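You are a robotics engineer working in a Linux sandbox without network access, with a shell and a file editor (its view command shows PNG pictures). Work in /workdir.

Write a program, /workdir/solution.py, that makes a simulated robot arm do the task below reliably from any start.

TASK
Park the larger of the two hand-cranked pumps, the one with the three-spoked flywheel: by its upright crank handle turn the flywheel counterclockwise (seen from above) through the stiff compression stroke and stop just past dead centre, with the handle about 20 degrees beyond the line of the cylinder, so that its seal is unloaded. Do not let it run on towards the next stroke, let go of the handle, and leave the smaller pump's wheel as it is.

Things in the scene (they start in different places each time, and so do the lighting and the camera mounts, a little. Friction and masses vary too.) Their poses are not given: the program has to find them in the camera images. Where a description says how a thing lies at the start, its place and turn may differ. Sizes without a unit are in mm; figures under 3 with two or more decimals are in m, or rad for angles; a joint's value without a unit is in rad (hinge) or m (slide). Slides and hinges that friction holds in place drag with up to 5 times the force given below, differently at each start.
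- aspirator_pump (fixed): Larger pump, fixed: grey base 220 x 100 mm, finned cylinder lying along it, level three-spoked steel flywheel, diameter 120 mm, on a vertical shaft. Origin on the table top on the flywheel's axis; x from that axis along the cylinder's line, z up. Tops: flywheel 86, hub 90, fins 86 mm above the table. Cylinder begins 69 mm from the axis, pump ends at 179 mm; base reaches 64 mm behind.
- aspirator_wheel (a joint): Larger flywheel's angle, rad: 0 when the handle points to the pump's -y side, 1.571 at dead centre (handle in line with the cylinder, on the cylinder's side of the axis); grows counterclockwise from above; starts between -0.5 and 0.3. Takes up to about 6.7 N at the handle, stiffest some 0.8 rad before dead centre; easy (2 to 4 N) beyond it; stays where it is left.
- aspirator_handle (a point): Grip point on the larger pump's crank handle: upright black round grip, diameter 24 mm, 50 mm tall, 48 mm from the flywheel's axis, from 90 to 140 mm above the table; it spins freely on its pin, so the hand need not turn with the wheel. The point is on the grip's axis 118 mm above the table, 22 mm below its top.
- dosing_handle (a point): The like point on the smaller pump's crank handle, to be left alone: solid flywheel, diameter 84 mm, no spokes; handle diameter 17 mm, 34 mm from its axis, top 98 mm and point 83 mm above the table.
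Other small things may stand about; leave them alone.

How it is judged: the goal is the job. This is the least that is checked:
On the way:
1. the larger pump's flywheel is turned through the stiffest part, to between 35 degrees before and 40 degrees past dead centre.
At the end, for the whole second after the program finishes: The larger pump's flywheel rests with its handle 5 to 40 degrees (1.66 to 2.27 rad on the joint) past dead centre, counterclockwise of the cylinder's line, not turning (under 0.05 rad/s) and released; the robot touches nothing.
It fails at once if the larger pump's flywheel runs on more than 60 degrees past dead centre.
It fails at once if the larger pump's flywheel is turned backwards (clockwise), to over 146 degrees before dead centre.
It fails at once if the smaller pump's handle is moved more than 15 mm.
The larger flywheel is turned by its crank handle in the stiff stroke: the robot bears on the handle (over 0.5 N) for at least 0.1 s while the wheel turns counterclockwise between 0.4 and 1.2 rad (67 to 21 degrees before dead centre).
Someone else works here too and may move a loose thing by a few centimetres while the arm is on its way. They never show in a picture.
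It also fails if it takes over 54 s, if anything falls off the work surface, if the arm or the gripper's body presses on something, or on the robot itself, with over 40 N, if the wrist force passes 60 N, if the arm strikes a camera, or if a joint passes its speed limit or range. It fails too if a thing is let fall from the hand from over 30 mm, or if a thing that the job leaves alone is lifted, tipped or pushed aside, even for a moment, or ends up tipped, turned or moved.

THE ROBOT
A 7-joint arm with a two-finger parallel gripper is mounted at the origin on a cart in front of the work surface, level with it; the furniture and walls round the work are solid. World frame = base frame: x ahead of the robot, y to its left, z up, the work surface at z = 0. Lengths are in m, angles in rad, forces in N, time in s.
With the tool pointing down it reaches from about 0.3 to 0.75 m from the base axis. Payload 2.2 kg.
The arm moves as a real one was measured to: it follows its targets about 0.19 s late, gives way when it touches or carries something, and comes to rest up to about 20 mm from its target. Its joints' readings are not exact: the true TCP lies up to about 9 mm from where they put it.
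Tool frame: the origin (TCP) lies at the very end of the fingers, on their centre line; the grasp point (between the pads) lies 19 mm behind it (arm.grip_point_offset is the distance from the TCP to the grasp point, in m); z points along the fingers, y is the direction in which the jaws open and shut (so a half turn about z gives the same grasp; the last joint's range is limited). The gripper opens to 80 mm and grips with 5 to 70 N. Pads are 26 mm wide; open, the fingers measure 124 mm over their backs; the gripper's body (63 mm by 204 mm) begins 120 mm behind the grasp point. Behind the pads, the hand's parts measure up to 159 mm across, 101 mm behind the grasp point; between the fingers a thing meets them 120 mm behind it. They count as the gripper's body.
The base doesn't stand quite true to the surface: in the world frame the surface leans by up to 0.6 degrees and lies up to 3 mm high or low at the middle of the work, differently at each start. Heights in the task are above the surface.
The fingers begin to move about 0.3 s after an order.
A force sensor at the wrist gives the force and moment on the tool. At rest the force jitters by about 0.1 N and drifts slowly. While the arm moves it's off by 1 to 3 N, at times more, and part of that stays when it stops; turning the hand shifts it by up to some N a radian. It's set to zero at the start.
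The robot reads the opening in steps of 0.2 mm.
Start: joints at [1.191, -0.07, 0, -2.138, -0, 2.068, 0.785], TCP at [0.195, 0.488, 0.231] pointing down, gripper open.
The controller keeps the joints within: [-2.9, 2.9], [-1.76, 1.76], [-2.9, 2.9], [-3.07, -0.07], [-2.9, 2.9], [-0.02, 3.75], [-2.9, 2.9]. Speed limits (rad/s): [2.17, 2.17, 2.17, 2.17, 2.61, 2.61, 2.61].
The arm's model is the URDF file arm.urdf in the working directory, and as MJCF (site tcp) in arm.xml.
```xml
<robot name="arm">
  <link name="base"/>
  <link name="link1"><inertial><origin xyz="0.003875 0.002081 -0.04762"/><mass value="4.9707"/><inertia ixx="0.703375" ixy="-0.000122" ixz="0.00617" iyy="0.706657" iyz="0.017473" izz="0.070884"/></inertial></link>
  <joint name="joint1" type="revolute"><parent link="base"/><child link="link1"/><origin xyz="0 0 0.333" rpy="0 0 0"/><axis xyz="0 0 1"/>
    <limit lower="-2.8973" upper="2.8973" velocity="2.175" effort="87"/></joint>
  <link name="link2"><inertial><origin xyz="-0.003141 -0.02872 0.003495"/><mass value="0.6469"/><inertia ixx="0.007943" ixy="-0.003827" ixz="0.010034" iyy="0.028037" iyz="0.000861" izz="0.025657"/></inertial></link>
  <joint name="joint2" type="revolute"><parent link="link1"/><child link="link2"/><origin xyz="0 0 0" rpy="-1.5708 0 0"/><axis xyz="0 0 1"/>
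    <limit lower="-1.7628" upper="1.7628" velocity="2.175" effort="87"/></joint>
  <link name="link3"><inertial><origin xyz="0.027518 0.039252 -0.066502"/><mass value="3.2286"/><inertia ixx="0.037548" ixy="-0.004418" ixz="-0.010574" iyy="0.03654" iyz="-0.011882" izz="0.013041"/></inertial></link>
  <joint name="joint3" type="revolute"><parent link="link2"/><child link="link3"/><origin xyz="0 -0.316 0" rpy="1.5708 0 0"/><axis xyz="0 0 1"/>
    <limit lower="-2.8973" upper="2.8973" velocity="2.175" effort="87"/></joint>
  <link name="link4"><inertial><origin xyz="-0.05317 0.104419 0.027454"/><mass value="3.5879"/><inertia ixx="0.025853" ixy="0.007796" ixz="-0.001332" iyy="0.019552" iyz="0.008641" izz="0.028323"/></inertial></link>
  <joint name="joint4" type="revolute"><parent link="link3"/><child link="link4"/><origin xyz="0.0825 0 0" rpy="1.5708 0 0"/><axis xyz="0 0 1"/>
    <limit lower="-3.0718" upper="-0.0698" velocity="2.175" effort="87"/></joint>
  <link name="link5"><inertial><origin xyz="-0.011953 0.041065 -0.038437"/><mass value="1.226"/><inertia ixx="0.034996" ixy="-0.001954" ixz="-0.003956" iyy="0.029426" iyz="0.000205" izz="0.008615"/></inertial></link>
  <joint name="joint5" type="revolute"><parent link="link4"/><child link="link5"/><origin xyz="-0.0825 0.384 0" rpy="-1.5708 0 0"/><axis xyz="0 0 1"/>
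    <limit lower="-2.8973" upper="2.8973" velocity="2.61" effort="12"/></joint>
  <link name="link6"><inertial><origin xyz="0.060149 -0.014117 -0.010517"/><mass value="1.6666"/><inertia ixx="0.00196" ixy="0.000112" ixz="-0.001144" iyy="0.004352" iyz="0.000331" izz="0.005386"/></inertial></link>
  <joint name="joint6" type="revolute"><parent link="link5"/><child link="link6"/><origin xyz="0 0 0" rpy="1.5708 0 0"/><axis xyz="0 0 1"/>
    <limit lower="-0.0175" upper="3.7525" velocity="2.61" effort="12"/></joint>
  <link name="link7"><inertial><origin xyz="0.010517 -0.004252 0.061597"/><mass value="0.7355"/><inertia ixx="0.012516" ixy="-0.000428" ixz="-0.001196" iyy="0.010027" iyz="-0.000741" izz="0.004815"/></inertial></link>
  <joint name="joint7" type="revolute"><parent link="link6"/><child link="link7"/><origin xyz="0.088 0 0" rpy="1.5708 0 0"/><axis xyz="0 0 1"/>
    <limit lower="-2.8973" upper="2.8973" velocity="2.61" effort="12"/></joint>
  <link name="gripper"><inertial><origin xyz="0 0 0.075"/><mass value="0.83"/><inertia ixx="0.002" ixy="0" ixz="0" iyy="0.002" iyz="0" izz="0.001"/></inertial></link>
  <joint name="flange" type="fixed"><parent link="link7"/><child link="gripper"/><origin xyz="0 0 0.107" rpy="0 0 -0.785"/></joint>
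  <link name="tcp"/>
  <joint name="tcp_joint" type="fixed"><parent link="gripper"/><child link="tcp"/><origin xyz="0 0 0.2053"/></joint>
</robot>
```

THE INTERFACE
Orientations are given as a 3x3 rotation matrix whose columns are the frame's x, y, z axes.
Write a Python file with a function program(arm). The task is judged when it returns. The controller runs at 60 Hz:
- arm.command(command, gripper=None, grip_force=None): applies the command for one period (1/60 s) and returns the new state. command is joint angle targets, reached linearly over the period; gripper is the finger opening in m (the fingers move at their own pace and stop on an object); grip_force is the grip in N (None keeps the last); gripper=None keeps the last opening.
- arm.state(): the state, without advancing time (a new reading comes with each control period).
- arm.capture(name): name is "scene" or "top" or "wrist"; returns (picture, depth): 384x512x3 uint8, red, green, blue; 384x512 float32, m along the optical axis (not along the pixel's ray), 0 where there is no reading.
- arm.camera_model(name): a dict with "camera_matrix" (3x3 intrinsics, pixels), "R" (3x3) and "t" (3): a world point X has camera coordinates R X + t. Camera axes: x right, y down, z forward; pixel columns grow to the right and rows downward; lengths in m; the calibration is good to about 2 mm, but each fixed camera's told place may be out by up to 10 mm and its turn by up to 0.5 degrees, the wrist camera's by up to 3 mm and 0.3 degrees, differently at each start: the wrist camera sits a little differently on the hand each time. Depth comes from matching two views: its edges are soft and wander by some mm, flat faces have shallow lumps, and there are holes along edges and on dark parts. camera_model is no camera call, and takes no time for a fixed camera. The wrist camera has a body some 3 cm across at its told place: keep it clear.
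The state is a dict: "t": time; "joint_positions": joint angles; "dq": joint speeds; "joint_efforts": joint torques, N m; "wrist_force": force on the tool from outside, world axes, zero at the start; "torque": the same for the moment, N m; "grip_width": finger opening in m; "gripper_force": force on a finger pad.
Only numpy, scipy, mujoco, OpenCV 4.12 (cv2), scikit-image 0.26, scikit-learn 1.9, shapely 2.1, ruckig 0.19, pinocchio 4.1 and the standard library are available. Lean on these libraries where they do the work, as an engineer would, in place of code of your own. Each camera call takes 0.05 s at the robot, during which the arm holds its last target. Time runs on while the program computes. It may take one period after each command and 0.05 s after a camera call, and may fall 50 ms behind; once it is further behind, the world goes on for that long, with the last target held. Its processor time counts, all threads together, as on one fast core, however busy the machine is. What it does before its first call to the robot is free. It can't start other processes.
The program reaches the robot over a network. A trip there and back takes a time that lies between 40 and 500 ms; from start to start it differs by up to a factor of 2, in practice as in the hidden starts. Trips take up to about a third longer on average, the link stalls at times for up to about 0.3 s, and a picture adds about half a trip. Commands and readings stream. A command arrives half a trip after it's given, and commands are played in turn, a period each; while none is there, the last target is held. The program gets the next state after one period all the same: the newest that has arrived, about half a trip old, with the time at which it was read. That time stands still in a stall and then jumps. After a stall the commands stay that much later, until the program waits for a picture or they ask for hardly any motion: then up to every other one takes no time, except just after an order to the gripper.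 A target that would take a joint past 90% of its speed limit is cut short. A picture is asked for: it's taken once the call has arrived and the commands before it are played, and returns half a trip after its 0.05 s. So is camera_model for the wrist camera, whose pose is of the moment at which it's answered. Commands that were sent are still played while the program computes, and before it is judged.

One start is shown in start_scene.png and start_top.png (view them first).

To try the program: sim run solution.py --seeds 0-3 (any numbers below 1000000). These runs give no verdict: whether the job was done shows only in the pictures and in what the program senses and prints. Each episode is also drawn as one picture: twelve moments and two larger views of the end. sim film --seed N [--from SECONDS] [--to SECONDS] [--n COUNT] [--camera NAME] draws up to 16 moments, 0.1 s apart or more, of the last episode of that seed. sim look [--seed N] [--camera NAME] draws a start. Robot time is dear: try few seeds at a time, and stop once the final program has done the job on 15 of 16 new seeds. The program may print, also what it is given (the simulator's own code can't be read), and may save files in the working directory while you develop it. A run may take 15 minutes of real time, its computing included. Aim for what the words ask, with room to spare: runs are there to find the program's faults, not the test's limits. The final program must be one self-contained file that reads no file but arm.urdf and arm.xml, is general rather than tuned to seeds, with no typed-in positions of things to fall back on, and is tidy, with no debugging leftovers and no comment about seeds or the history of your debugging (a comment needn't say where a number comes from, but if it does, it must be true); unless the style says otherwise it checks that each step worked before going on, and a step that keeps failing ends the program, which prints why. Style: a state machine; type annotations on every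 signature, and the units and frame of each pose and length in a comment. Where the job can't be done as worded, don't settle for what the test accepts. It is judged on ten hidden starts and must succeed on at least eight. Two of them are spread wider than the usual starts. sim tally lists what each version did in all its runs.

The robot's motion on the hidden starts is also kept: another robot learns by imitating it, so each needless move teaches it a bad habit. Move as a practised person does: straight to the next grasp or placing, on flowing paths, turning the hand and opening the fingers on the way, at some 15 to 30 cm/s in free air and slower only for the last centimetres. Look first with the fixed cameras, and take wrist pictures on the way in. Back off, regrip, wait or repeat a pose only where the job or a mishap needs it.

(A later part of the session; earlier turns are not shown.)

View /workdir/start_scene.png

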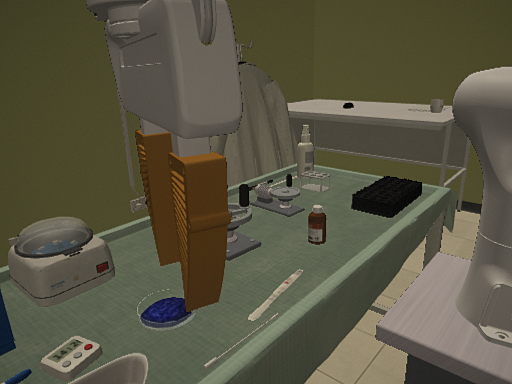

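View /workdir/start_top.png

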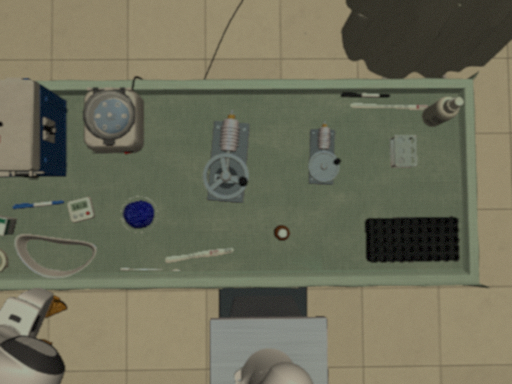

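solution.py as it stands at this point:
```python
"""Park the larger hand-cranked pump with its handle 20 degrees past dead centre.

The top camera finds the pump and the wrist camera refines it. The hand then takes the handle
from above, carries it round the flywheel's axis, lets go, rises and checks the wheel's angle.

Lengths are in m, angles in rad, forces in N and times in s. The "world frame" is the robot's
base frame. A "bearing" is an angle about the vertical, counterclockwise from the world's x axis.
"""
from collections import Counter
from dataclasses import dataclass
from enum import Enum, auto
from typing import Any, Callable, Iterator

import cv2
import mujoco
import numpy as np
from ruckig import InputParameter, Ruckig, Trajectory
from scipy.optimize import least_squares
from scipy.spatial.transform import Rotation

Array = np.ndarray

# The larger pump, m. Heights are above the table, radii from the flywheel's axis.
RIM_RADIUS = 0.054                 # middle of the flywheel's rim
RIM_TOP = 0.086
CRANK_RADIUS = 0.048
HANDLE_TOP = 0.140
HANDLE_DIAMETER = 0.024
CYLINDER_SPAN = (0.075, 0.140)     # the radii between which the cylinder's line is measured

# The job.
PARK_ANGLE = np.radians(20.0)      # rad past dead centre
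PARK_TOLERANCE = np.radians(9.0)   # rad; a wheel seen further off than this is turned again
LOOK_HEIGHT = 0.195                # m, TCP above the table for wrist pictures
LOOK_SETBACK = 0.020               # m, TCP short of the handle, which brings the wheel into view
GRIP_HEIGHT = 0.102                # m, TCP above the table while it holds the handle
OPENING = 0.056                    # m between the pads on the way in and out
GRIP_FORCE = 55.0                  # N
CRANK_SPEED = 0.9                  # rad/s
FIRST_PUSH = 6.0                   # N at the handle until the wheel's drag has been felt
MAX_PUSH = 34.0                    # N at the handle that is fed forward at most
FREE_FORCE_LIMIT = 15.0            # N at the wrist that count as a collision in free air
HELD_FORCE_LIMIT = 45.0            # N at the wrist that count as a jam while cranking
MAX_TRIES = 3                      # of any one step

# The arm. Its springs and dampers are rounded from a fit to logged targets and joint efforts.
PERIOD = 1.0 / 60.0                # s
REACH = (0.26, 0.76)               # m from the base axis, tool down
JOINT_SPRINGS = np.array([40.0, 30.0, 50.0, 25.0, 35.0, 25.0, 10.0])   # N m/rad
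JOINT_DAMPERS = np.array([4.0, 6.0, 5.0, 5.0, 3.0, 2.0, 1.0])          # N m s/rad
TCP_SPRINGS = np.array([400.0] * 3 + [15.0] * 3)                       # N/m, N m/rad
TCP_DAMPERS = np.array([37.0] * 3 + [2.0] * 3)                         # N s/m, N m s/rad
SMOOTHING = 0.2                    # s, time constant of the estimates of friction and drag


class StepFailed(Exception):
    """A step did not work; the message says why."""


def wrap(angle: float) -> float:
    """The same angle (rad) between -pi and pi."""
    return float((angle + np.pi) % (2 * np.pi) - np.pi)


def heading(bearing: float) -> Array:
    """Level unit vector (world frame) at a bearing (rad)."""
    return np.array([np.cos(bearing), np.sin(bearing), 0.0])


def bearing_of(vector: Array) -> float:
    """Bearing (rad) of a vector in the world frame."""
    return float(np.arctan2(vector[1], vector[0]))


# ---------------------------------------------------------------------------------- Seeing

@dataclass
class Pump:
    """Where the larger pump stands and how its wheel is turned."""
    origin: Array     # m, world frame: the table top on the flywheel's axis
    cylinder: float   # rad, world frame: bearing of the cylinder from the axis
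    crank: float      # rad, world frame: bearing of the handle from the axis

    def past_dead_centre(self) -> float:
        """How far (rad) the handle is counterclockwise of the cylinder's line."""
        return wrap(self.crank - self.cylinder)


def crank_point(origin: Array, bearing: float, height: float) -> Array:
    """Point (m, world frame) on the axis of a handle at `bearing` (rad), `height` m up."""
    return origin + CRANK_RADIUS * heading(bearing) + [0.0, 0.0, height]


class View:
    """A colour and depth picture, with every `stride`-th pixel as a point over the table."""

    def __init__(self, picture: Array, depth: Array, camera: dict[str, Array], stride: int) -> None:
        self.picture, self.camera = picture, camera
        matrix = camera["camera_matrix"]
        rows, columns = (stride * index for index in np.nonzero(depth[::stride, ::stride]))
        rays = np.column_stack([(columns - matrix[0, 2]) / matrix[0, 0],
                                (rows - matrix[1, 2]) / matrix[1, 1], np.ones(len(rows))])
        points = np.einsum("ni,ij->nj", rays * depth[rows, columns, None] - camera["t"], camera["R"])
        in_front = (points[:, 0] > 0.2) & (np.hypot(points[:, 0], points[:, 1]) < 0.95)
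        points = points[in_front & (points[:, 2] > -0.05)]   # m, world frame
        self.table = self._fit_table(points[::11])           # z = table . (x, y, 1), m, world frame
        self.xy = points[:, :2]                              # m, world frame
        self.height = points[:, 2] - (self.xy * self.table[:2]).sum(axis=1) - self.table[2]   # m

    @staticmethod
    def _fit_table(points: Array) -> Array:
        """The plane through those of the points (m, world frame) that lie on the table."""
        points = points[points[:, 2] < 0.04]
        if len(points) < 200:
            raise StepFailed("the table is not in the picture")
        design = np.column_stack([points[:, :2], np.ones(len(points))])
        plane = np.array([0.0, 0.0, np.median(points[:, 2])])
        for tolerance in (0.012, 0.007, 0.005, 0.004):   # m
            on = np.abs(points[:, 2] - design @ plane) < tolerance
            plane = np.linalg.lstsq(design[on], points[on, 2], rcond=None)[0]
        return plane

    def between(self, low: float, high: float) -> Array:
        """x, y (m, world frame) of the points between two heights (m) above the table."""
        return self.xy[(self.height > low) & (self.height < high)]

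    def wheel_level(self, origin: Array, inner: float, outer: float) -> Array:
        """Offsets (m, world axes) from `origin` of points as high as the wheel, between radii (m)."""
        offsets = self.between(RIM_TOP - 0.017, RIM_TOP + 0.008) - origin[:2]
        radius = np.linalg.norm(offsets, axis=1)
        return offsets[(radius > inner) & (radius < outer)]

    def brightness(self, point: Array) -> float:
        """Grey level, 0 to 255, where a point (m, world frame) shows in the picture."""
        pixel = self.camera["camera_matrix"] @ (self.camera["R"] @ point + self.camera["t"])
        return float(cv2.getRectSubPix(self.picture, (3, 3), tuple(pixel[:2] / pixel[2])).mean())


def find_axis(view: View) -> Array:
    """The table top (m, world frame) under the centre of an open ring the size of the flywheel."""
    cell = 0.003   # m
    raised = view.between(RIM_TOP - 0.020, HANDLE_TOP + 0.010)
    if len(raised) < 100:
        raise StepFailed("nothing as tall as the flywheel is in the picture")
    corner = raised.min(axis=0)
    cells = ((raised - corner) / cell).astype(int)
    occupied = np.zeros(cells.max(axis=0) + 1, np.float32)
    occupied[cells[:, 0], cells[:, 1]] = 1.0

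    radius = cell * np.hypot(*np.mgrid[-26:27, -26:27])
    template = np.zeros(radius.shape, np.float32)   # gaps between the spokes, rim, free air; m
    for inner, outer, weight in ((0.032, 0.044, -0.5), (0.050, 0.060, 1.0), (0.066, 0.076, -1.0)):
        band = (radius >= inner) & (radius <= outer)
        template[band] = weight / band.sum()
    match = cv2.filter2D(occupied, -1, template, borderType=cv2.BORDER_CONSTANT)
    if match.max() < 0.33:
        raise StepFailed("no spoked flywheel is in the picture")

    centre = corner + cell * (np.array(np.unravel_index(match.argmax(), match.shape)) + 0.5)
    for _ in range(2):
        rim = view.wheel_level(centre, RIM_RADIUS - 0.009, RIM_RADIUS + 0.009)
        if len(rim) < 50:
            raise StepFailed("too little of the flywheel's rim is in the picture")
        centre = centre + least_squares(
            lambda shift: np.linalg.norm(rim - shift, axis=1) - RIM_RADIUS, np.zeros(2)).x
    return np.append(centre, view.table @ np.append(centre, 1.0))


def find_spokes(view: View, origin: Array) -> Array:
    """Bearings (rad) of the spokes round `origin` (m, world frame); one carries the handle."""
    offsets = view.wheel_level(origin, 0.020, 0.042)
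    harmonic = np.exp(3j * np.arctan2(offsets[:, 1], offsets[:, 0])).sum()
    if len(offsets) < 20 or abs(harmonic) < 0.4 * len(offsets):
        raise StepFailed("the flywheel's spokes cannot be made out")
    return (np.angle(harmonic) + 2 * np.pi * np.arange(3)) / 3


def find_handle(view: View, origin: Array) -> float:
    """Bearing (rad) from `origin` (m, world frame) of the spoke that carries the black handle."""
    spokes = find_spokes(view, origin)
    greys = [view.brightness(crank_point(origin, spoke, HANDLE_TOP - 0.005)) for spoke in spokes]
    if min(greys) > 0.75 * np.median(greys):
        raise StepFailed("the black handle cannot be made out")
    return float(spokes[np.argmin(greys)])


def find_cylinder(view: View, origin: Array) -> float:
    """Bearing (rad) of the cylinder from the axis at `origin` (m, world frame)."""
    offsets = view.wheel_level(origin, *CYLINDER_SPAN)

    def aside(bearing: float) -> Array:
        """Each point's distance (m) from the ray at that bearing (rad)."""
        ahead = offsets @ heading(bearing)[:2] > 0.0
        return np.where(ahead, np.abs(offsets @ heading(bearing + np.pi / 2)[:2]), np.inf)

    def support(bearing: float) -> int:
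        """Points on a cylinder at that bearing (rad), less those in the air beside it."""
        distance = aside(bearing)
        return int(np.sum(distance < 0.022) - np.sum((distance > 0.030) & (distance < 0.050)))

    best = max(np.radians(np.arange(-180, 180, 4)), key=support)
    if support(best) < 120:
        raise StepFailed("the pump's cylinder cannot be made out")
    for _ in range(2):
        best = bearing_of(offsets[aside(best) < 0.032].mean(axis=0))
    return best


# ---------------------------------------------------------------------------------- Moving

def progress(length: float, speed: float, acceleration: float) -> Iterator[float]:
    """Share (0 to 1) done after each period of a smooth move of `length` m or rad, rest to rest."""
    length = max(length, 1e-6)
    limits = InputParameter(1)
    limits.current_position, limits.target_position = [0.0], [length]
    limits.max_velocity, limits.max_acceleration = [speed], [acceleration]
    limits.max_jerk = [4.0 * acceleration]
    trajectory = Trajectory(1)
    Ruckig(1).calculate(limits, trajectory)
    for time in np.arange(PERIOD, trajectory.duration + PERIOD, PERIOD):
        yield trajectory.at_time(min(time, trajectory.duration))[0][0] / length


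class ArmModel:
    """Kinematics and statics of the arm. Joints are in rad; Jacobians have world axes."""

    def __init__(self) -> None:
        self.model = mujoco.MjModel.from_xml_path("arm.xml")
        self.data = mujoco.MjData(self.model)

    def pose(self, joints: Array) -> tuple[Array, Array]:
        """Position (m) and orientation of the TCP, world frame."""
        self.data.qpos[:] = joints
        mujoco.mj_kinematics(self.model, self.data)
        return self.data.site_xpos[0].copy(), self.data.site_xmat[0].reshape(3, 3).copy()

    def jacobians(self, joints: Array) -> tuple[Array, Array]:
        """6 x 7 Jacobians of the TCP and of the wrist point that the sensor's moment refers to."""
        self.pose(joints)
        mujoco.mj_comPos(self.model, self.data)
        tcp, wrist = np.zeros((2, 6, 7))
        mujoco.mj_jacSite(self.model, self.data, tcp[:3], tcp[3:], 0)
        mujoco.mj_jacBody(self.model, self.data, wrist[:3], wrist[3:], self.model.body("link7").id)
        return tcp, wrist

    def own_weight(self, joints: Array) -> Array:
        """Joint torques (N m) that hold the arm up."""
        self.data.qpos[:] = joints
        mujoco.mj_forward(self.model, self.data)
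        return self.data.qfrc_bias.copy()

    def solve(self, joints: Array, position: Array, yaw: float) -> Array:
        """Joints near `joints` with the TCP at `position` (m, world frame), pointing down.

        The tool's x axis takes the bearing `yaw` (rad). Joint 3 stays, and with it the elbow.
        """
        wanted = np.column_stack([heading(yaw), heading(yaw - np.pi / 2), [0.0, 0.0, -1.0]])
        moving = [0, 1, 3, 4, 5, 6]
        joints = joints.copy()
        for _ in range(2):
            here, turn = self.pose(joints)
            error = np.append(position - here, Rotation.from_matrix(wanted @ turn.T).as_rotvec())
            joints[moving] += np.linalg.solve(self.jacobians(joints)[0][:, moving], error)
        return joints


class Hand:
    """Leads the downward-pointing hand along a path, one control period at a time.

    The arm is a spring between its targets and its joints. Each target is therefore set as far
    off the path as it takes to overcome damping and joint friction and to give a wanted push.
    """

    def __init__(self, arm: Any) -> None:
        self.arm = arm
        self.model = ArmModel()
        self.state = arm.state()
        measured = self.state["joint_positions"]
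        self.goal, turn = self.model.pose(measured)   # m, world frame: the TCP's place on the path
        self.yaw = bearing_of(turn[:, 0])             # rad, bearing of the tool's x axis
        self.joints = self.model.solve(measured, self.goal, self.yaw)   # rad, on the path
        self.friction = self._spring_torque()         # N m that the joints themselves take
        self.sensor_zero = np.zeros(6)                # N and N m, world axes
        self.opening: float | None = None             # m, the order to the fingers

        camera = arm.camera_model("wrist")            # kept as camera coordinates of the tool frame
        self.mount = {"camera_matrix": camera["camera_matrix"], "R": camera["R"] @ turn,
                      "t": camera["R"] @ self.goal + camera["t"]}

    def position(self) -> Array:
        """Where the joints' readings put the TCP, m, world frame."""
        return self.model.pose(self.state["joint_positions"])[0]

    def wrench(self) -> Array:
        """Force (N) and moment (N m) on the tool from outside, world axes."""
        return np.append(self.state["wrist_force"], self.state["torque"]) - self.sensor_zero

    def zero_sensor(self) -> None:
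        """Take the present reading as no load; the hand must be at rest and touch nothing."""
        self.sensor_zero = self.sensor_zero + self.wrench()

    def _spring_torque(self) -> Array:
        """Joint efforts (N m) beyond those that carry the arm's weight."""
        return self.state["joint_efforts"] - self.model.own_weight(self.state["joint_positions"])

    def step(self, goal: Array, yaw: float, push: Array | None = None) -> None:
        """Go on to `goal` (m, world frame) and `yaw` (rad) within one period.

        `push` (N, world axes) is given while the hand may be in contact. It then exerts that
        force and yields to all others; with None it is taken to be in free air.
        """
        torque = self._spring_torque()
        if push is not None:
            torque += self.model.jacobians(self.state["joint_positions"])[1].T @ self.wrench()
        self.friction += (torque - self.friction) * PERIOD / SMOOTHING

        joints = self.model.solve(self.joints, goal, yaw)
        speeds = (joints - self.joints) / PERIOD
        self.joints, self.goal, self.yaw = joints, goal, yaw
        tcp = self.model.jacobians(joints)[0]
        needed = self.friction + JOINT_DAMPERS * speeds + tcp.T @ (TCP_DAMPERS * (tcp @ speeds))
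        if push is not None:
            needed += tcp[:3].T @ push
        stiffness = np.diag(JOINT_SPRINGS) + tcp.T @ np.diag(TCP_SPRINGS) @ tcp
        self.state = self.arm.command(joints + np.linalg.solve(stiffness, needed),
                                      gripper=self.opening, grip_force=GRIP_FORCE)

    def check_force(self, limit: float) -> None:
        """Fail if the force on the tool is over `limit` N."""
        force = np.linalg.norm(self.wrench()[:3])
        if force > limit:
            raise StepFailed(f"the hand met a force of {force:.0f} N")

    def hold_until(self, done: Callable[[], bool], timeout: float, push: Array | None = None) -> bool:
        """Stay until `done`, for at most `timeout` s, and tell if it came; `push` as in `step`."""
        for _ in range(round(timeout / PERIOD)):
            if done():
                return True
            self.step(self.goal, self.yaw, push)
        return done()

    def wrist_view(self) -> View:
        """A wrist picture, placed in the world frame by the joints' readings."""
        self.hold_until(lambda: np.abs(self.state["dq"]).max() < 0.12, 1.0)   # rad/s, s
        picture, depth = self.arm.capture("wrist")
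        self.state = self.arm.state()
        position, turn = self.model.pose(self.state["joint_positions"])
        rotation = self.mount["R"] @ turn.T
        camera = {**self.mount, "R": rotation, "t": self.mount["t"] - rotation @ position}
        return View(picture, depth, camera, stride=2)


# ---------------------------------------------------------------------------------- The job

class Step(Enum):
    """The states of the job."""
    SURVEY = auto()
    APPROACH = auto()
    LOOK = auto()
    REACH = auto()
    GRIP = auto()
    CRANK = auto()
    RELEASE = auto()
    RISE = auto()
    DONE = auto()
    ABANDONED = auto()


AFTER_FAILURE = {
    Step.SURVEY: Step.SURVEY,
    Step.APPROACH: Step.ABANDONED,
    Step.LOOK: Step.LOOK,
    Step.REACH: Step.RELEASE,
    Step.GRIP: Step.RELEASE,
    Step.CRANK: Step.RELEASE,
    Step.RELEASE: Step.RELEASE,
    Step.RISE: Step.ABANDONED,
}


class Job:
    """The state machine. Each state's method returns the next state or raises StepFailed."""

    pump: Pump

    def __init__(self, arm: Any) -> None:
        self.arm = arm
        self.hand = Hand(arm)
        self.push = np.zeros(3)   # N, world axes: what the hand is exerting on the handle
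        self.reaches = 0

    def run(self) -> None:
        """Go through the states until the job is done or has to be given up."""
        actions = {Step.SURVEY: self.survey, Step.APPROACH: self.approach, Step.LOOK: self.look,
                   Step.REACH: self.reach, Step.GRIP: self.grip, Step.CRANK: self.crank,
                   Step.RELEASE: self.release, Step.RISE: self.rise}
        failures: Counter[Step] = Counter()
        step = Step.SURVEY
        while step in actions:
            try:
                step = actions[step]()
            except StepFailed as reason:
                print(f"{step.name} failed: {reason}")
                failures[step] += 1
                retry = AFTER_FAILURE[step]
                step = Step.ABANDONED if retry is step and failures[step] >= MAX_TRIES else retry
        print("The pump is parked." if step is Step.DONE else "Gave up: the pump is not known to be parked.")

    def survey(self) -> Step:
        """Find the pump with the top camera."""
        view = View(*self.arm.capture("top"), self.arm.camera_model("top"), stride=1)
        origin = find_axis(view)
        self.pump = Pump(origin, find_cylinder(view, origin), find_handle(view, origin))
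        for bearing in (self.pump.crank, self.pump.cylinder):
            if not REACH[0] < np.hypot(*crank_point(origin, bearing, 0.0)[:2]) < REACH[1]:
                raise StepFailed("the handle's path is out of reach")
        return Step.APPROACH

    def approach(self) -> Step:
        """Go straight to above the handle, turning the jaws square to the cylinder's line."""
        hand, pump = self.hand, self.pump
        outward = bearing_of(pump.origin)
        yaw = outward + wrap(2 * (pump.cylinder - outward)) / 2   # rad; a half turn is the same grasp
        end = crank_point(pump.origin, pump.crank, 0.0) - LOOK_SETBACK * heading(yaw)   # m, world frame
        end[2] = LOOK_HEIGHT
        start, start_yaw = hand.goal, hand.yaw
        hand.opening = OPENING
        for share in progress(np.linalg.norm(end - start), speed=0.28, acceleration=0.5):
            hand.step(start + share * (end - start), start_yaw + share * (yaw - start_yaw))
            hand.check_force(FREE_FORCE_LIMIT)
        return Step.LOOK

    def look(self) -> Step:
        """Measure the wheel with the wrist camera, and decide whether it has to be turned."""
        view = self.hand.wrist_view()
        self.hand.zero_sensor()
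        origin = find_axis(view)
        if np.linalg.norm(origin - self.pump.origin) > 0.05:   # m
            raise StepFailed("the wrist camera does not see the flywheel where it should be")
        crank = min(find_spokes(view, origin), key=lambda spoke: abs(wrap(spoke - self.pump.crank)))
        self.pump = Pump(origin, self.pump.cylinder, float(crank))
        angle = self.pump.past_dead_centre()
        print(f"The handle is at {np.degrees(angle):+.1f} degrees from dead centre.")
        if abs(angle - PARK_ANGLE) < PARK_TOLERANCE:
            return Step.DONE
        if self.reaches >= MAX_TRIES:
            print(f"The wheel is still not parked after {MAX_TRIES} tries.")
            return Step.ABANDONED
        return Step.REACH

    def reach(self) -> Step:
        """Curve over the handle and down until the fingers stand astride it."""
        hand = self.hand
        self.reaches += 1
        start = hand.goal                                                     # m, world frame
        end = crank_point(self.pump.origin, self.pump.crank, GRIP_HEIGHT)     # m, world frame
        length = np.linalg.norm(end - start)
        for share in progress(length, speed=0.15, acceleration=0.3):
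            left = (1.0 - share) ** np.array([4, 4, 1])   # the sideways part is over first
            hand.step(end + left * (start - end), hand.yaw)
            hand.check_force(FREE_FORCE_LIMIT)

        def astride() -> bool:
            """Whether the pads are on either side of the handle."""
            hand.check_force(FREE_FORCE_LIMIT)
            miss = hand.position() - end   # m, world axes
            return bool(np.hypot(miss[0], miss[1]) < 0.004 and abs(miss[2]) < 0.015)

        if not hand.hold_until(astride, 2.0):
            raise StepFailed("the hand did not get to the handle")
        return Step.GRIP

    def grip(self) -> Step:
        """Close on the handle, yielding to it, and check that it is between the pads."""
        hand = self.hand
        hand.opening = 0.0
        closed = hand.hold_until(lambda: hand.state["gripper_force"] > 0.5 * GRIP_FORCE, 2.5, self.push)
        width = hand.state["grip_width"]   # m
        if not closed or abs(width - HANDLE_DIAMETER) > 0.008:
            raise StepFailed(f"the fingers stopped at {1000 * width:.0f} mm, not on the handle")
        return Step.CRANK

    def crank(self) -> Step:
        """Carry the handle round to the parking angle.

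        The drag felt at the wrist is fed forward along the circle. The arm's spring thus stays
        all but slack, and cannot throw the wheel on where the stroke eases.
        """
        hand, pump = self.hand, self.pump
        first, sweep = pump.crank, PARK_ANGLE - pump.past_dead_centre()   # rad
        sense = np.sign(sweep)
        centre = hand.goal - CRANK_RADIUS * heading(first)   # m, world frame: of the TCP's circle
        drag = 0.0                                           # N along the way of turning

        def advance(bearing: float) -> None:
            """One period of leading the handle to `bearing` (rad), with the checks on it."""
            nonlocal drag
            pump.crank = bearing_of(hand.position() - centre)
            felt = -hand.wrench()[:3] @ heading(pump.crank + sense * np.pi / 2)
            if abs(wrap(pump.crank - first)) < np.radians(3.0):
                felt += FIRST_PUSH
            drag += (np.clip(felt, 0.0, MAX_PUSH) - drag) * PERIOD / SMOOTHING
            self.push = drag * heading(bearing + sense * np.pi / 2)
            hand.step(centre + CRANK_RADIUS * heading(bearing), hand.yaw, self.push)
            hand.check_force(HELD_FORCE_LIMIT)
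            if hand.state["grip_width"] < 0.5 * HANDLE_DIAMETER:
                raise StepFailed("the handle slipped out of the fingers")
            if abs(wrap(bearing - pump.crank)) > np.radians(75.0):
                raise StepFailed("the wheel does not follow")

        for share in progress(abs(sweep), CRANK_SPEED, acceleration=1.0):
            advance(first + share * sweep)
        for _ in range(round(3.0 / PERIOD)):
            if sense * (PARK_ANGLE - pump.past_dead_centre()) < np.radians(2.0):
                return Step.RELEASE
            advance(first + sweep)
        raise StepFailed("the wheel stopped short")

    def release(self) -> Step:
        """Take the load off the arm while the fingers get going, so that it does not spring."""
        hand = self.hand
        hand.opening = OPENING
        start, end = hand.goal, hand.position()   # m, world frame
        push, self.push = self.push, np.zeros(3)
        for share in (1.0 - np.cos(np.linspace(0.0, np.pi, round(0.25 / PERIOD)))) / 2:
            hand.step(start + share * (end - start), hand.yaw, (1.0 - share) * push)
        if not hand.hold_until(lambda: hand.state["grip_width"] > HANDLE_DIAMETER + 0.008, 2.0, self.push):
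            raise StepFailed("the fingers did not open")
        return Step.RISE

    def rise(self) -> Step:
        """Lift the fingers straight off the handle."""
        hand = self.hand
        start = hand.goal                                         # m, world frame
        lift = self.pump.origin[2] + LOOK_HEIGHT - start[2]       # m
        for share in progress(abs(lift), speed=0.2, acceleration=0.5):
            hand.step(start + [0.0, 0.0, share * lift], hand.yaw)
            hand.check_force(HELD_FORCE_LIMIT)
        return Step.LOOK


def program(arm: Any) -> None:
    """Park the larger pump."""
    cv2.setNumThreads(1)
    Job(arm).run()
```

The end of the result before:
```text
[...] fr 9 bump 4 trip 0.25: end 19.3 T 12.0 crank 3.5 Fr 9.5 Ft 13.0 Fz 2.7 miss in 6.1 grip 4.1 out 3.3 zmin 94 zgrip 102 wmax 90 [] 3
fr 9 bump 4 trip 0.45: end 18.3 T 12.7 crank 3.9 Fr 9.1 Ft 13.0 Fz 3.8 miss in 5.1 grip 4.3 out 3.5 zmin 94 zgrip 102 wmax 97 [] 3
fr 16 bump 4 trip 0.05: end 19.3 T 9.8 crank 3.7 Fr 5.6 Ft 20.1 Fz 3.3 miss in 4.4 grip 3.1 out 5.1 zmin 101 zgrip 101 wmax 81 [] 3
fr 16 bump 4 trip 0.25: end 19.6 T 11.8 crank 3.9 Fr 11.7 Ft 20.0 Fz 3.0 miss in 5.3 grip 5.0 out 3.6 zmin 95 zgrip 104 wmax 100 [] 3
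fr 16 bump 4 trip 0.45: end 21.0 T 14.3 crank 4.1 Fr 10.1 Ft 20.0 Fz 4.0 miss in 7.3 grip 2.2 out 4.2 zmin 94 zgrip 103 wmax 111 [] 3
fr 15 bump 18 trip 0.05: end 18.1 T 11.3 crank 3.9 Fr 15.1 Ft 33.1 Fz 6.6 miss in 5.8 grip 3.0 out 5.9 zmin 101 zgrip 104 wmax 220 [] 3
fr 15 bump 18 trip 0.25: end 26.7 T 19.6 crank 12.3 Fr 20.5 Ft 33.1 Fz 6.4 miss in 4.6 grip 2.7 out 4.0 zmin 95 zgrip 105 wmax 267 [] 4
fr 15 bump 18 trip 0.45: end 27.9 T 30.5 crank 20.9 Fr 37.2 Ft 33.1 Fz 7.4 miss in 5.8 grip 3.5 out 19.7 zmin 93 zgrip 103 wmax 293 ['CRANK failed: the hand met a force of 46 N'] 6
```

```bash
cd /workdir; python - <<'E'
s=open('solution.py').read()
def rep(a,b):
    global s
    assert s.count(a)==1,a
    s=s.replace(a,b)
rep('''    def own_weight(self, joints: Array) -> Array:
        """Joint torques (N m) that hold the arm up."""
        self.data.qpos[:] = joints
        mujoco.mj_forward(self.model, self.data)
        return self.data.qfrc_bias.copy()
''','''    def own_weight(self, joints: Array) -> Array:
        """Joint torques (N m) that hold the arm up."""
        self.data.qpos[:] = joints
        mujoco.mj_forward(self.model, self.data)
        return self.data.qfrc_bias.copy()

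    def inertia_torque(self, joints: Array, speed_change: Array) -> Array:
        """Joint torques (N m) that change the joints' speeds by so many rad/s in one period."""
        self.data.qpos[:] = joints
        mujoco.mj_forward(self.model, self.data)
        torque = np.zeros(7)
        mujoco.mj_mulM(self.model, self.data, torque, speed_change / PERIOD)
        return torque
''')
rep('"""Kinematics and statics of the arm.','"""Kinematics and dynamics of the arm.')
rep('''    off the path as it takes to overcome damping and joint friction and to give a wanted push.''','''    off the path as it takes to overcome inertia, damping and friction and to give a wanted push.''')
rep('''        self.friction = self._spring_torque()         # N m that the joints themselves take
''','''        self.speeds = np.zeros(7)                     # rad/s, along the path
        self.last_dq = self.state["dq"]               # rad/s, the reading before the present one
        self.friction = self.state["joint_efforts"] - self.model.own_weight(measured)   # N m
''')
rep('''    def _spring_torque(self) -> Array:
        """Joint efforts (N m) beyond those that carry the arm's weight."""
        return self.state["joint_efforts"] - self.model.own_weight(self.state["joint_positions"])
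''','''    def _update_friction(self, in_contact: bool) -> None:
        """Follow the part of the joint efforts that weight, inertia and contact do not explain."""
        measured, dq = self.state["joint_positions"], self.state["dq"]
        torque = (self.state["joint_efforts"] - self.model.own_weight(measured)
                  - self.model.inertia_torque(measured, dq - self.last_dq))
        if in_contact:
            torque += self.model.jacobians(measured)[1].T @ self.wrench()
        self.friction += (torque - self.friction) * PERIOD / SMOOTHING
        self.last_dq = dq
''')
a=s.index("        torque = self._spring_torque()\n");b=s.index("        if push is not None:\n            needed")
s=s[:a]+'''        self._update_friction(in_contact=push is not None)
        joints = self.model.solve(self.joints, goal, yaw)
        speeds = (joints - self.joints) / PERIOD
        tcp = self.model.jacobians(joints)[0]
        needed = (self.friction + self.model.inertia_torque(joints, speeds - self.speeds)   # N m
                  + JOINT_DAMPERS * speeds + tcp.T @ (TCP_DAMPERS * (tcp @ speeds)))
        self.joints, self.speeds, self.goal, self.yaw = joints, speeds, goal, yaw
'''+s[b:]
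rep('''            if abs(wrap(pump.crank - first)) < np.radians(3.0):
                felt += FIRST_PUSH
''','''            if abs(sweep) > np.pi / 4 and abs(wrap(pump.crank - first)) < np.radians(3.0):
                felt += STARTING_PUSH
''')
rep("FIRST_PUSH = 6.0                   # N at the handle until the wheel's drag has been felt","STARTING_PUSH = 5.0                # N more at the handle, until a long stroke is under way")
rep("CRANK_SPEED = 0.9 ","CRANK_SPEED = 0.8 ")
rep("round(3.0 / PERIOD)","round(4.0 / PERIOD)")
rep("CRANK_SPEED, acceleration=1.0","CRANK_SPEED, acceleration=0.9")
open('solution.py','w').write(s)
E
cat >> fake.py <<'E'
    for th in (1.6,2.3):
        for fr in(3,15): run((.5,0,0),0.2,th,fr,4,.25)
E
python fake.py
```

```text
fr 12 bump 4 trip 0.22: end 22.9 T 13.0 crank 4.6 Fr 5.7 Ft 16.0 Fz 2.8 miss in 3.8 grip 3.0 out 5.6 zmin 102 zgrip 102 wmax 93 [] 3
[[   2.5 -112.9    0.     0.     0.  -127.   282.8  211.8   56.   273. ]
 [   2.7 -112.9    0.     0.     0.  -113.6  239.6  210.    56.   271.4]
 [   2.8 -112.9    0.     0.     0.   -96.3  197.1  208.3   56.   280.7]
 [   3.  -112.9    0.     0.     0.   -76.8  153.9  206.    56.   286.7]
 [   3.2 -112.9    0.     0.     0.   -57.9  110.2  202.6   56.   285.5]
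 [   3.3 -112.9    0.     0.     0.   -40.1   66.6  199.5   56.   279.1]
 [   3.5 -112.9    0.     0.     0.   -24.1   26.4  197.5   56.   230.9]
 [   3.7 -112.9    0.     0.     0.   -12.4   -2.7  195.9   56.   144.2]
 [   3.8 -112.9    0.     0.     0.    -5.9  -18.4  194.8   56.    59.7]
 [   4.  -112.9    0.     0.     0.    -4.3  -22.6  194.6   56.     4. ]
 [   4.2 -112.9    0.     0.     0.    -4.3  -22.7  194.7   56.     0. ]
 [   4.3 -112.9    0.     0.     0.    -4.3  -22.7  194.7   56.     0. ]
 [   4.5 -112.9    0.     0.     0.    -4.3  -22.7  194.7   56.     2.1]
 [   4.7 -112.9    0.     0.     0.    -4.6  -22.8  193.3   56.    19.2]
 [   4.8 -112.9    0.     0.     0.    -4.   -18.7  188.6   56.    62. ]
 [   5.  -112.9    0.     0.     0.    -2.7  -10.4  176.3   56.   120.5]
 [   5.2 -112.9    0.     0.     0.    -1.3   -2.9  154.1   56.   152.9]
 [   5.3 -112.9    0.     0.     0.    -1.     1.6  130.4   56.   128.6]
 [   5.5 -112.9    0.     0.     0.    -1.3    3.2  113.3   56.    75.6]
 [   5.7 -112.9    0.     0.     0.    -1.6    3.4  104.8   56.    27.1]
 [   5.8 -112.9    0.     0.     0.    -1.7    3.5  102.9   56.     1.5]
 [   6.  -112.9    0.     0.     0.    -1.8    3.2  102.8   56.     5.2]
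 [   6.2 -112.9    0.     0.     0.    -2.4    1.9  102.6   56.     9.7]
 [   6.3 -112.9    0.     0.     0.    -2.8    0.9  102.4   42.     3.4]
 [   6.5 -112.9    0.     0.     0.    -3.     0.6  102.3   24.5    1. ]
 [   6.7 -112.9    1.1    0.9    0.8   -1.7   -1.1  102.2   20.6    4.4]
 [   6.8 -112.9    1.3    0.5    0.7   -1.6   -1.   102.2   20.6    2.1]
 [   7.  -112.9    1.4   -1.5    0.3   -1.3   -0.9  102.2   20.6    1.9]
 [   7.2 -112.9    1.6   -3.3   -0.3   -1.    -0.8  102.3   20.6    3. ]
 [   7.3 -112.9    1.    -7.3    0.7   -0.4   -0.7  102.2   20.6    5.4]
 [   7.5 -112.9    1.1  -11.8    1.7    0.3   -0.5  102.    20.6    4.3]
 [   7.7 -108.9    2.1  -12.2    0.2    0.3   -0.2  102.3   20.6   43.3]
 [   7.8  -96.3    1.6  -12.2   -0.1   -0.     0.1  102.3   20.6   76.9]
 [   8.   -83.4    0.4  -12.6    0.5   -0.1    0.3  102.2   20.6   46.9]
 [   8.2  -77.2    0.5  -13.2    0.4   -0.2    0.6  102.2   20.6   23.8]
 [   8.3  -72.     1.2  -13.8    0.2   -0.4    0.8  102.3   20.6   31.7]
 [   8.5  -64.8    1.4  -14.6    0.3   -0.7    1.   102.2   20.6   40. ]
 [   8.7  -57.1    0.9  -15.4    0.6   -0.9    1.2  102.2   20.6   38.8]
 [   8.9  -49.5   -0.   -15.9    2.    -1.     1.4  102.    20.6   39.1]
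 [   9.   -41.3   -1.2  -15.9    2.3   -1.2    1.4  101.9   20.6   43.6]
 [   9.2  -32.2   -2.6  -15.2    1.5   -1.4    1.3  102.    20.6   47.5]
 [   9.4  -22.1   -2.2  -14.1    1.3   -1.8    1.1  102.1   20.6   54.7]
 [   9.5   -9.7   -2.3  -12.8    0.2   -2.1    0.8  102.3   20.6   65.1]
 [   9.7    1.5   -3.   -12.2    0.3   -2.4    0.6  102.3   20.6   43.4]
 [   9.9    8.    -2.2  -12.1    0.8   -2.7    0.4  102.2   20.6   25.9]
 [  10.    12.8   -1.7  -12.     0.9   -2.8    0.2  102.1   20.6   22.8]
 [  10.2   16.9   -1.3  -12.     0.8   -3.     0.1  102.2   20.6   18.9]
 [  10.4   20.1   -1.1  -12.     0.8   -3.1   -0.   102.2   20.6   13.6]
 [  10.5   22.2   -1.   -12.     0.9   -3.1   -0.1  102.2   20.6    7. ]
 [  10.7   22.9   -0.9  -12.     0.9   -3.2   -0.2  102.1   20.6    0.6]
 [  10.9   22.9   -0.9  -11.9    0.9   -3.2   -0.2  102.1   20.6    0. ]
 [  11.    22.9   -0.3   -6.1   -1.1   -2.5   -0.6  102.5   20.6   13.1]
 [  11.2   22.9    0.     0.     0.    -1.7   -1.1  102.5   24.1    2.3]
 [  11.4   22.9    0.     0.     0.    -2.    -1.2  102.3   41.6    3. ]
 [  11.5   22.9    0.     0.     0.    -2.1   -1.7  102.2   56.     3.8]
 [  11.7   22.9    0.     0.     0.    -1.8   -2.   103.1   56.    22.3]
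 [  11.9   22.9    0.     0.     0.    -1.9   -2.   112.    56.    97. ]
 [  12.    22.9    0.     0.     0.    -5.    -1.2  134.5   56.   169.6]
 [  12.2   22.9    0.     0.     0.    -6.5   -0.8  164.2   56.   173.1]
 [  12.4   22.9    0.     0.     0.    -5.8   -0.9  187.6   56.    94.7]
 [  12.5   22.9    0.     0.     0.    -4.8   -0.8  195.5   56.    14.3]
 [  12.7   22.9    0.     0.     0.    -4.6   -0.1  196.2   56.     3.9]
 [  12.9   22.9    0.     0.     0.    -4.4    0.2  196.5   56.     1.8]
 [  13.    22.9    0.     0.     0.    -4.3    0.2  196.6   56.     0. ]
 [  13.2   22.9    0.     0.     0.    -4.3    0.2  196.6   56.     0. ]
 [  13.4   22.9    0.     0.     0.    -4.3    0.2  196.6   56.     0. ]
 [  13.5   22.9    0.     0.     0.    -4.3    0.2  196.6   56.     0. ]
 [  13.7   22.9    0.     0.     0.    -4.3    0.2  196.6   56.     0. ]
 [  13.9   22.9    0.     0.     0.    -4.3    0.2  196.6   56.     0. ]]
fr 2.5 bump 4 trip 0.05: end 25.9 T 12.0 crank 4.6 Fr 6.3 Ft 6.5 Fz 2.8 miss in 3.6 grip 3.2 out 3.3 zmin 101 zgrip 101 wmax 74 [] 3
fr 2.5 bump 4 trip 0.25: end 25.9 T 12.2 crank 4.8 Fr 11.0 Ft 6.5 Fz 3.0 miss in 3.7 grip 3.6 out 2.7 zmin 100 zgrip 101 wmax 77 [] 3
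fr 2.5 bump 4 trip 0.45: end 27.1 T 14.6 crank 5.0 Fr 8.3 Ft 6.5 Fz 2.8 miss in 3.6 grip 3.5 out 5.1 zmin 99 zgrip 99 wmax 88 [] 3
fr 9 bump 4 trip 0.05: end 18.2 T 10.2 crank 3.6 Fr 2.6 Ft 13.0 Fz 2.9 miss in 3.4 grip 3.0 out 3.9 zmin 103 zgrip 103 wmax 56 [] 3
fr 9 bump 4 trip 0.25: end 18.7 T 12.2 crank 3.8 Fr 9.8 Ft 12.9 Fz 2.2 miss in 4.9 grip 4.9 out 5.8 zmin 100 zgrip 101 wmax 79 [] 3
fr 9 bump 4 trip 0.45: end 17.9 T 12.9 crank 4.1 Fr 2.6 Ft 13.0 Fz 1.4 miss in 3.8 grip 3.6 out 3.8 zmin 102 zgrip 102 wmax 75 [] 3
fr 16 bump 4 trip 0.05: end 19.4 T 10.0 crank 3.9 Fr 7.5 Ft 20.0 Fz 3.0 miss in 4.1 grip 3.6 out 4.9 zmin 101 zgrip 101 wmax 67 [] 3
fr 16 bump 4 trip 0.25: end 19.9 T 12.1 crank 4.1 Fr 13.4 Ft 20.0 Fz 2.9 miss in 4.9 grip 4.9 out 3.1 zmin 101 zgrip 101 wmax 76 [] 3
fr 16 bump 4 trip 0.45: end 21.4 T 14.7 crank 4.5 Fr 10.4 Ft 20.0 Fz 3.2 miss in 3.4 grip 3.4 out 4.3 zmin 101 zgrip 101 wmax 93 [] 3
fr 15 bump 18 trip 0.05: end 20.3 T 11.6 crank 4.2 Fr 13.3 Ft 33.1 Fz 5.1 miss in 3.5 grip 2.7 out 6.5 zmin 102 zgrip 103 wmax 196 [] 3
fr 15 bump 18 trip 0.25: end 25.0 T 19.5 crank 12.2 Fr 19.2 Ft 33.1 Fz 4.6 miss in 3.8 grip 2.7 out 5.3 zmin 98 zgrip 102 wmax 260 [] 4
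fr 15 bump 18 trip 0.45: end 26.4 T 23.8 crank 14.1 Fr 23.0 Ft 33.1 Fz 5.5 miss in 4.4 grip 4.4 out 6.0 zmin 100 zgrip 101 wmax 369 [] 4
fr 3 bump 4 trip 0.25: end 23.7 T 10.1 crank 2.1 Fr 3.1 Ft 3.3 Fz 4.7 miss in 3.6 grip 2.1 out 3.5 zmin 101 zgrip 102 wmax 39 [] 3
fr 15 bump 4 trip 0.25: end 20.8 T 10.7 crank 2.6 Fr 3.3 Ft 15.3 Fz 2.6 miss in 3.6 grip 2.1 out 3.2 zmin 101 zgrip 102 wmax 45 [] 3
fr 3 bump 4 trip 0.25: end 25.2 T 10.4 crank 2.6 Fr 1.2 Ft 3.1 Fz 1.9 miss in 3.7 grip 1.8 out 4.3 zmin 101 zgrip 102 wmax 0 [] 3
fr 15 bump 4 trip 0.25: end 27.9 T 14.1 crank 6.2 Fr 3.1 Ft 15.1 Fz 4.2 miss in 3.7 grip 1.8 out 4.9 zmin 101 zgrip 102 wmax 0 ['CRANK failed: the wheel stopped short'] 4
```

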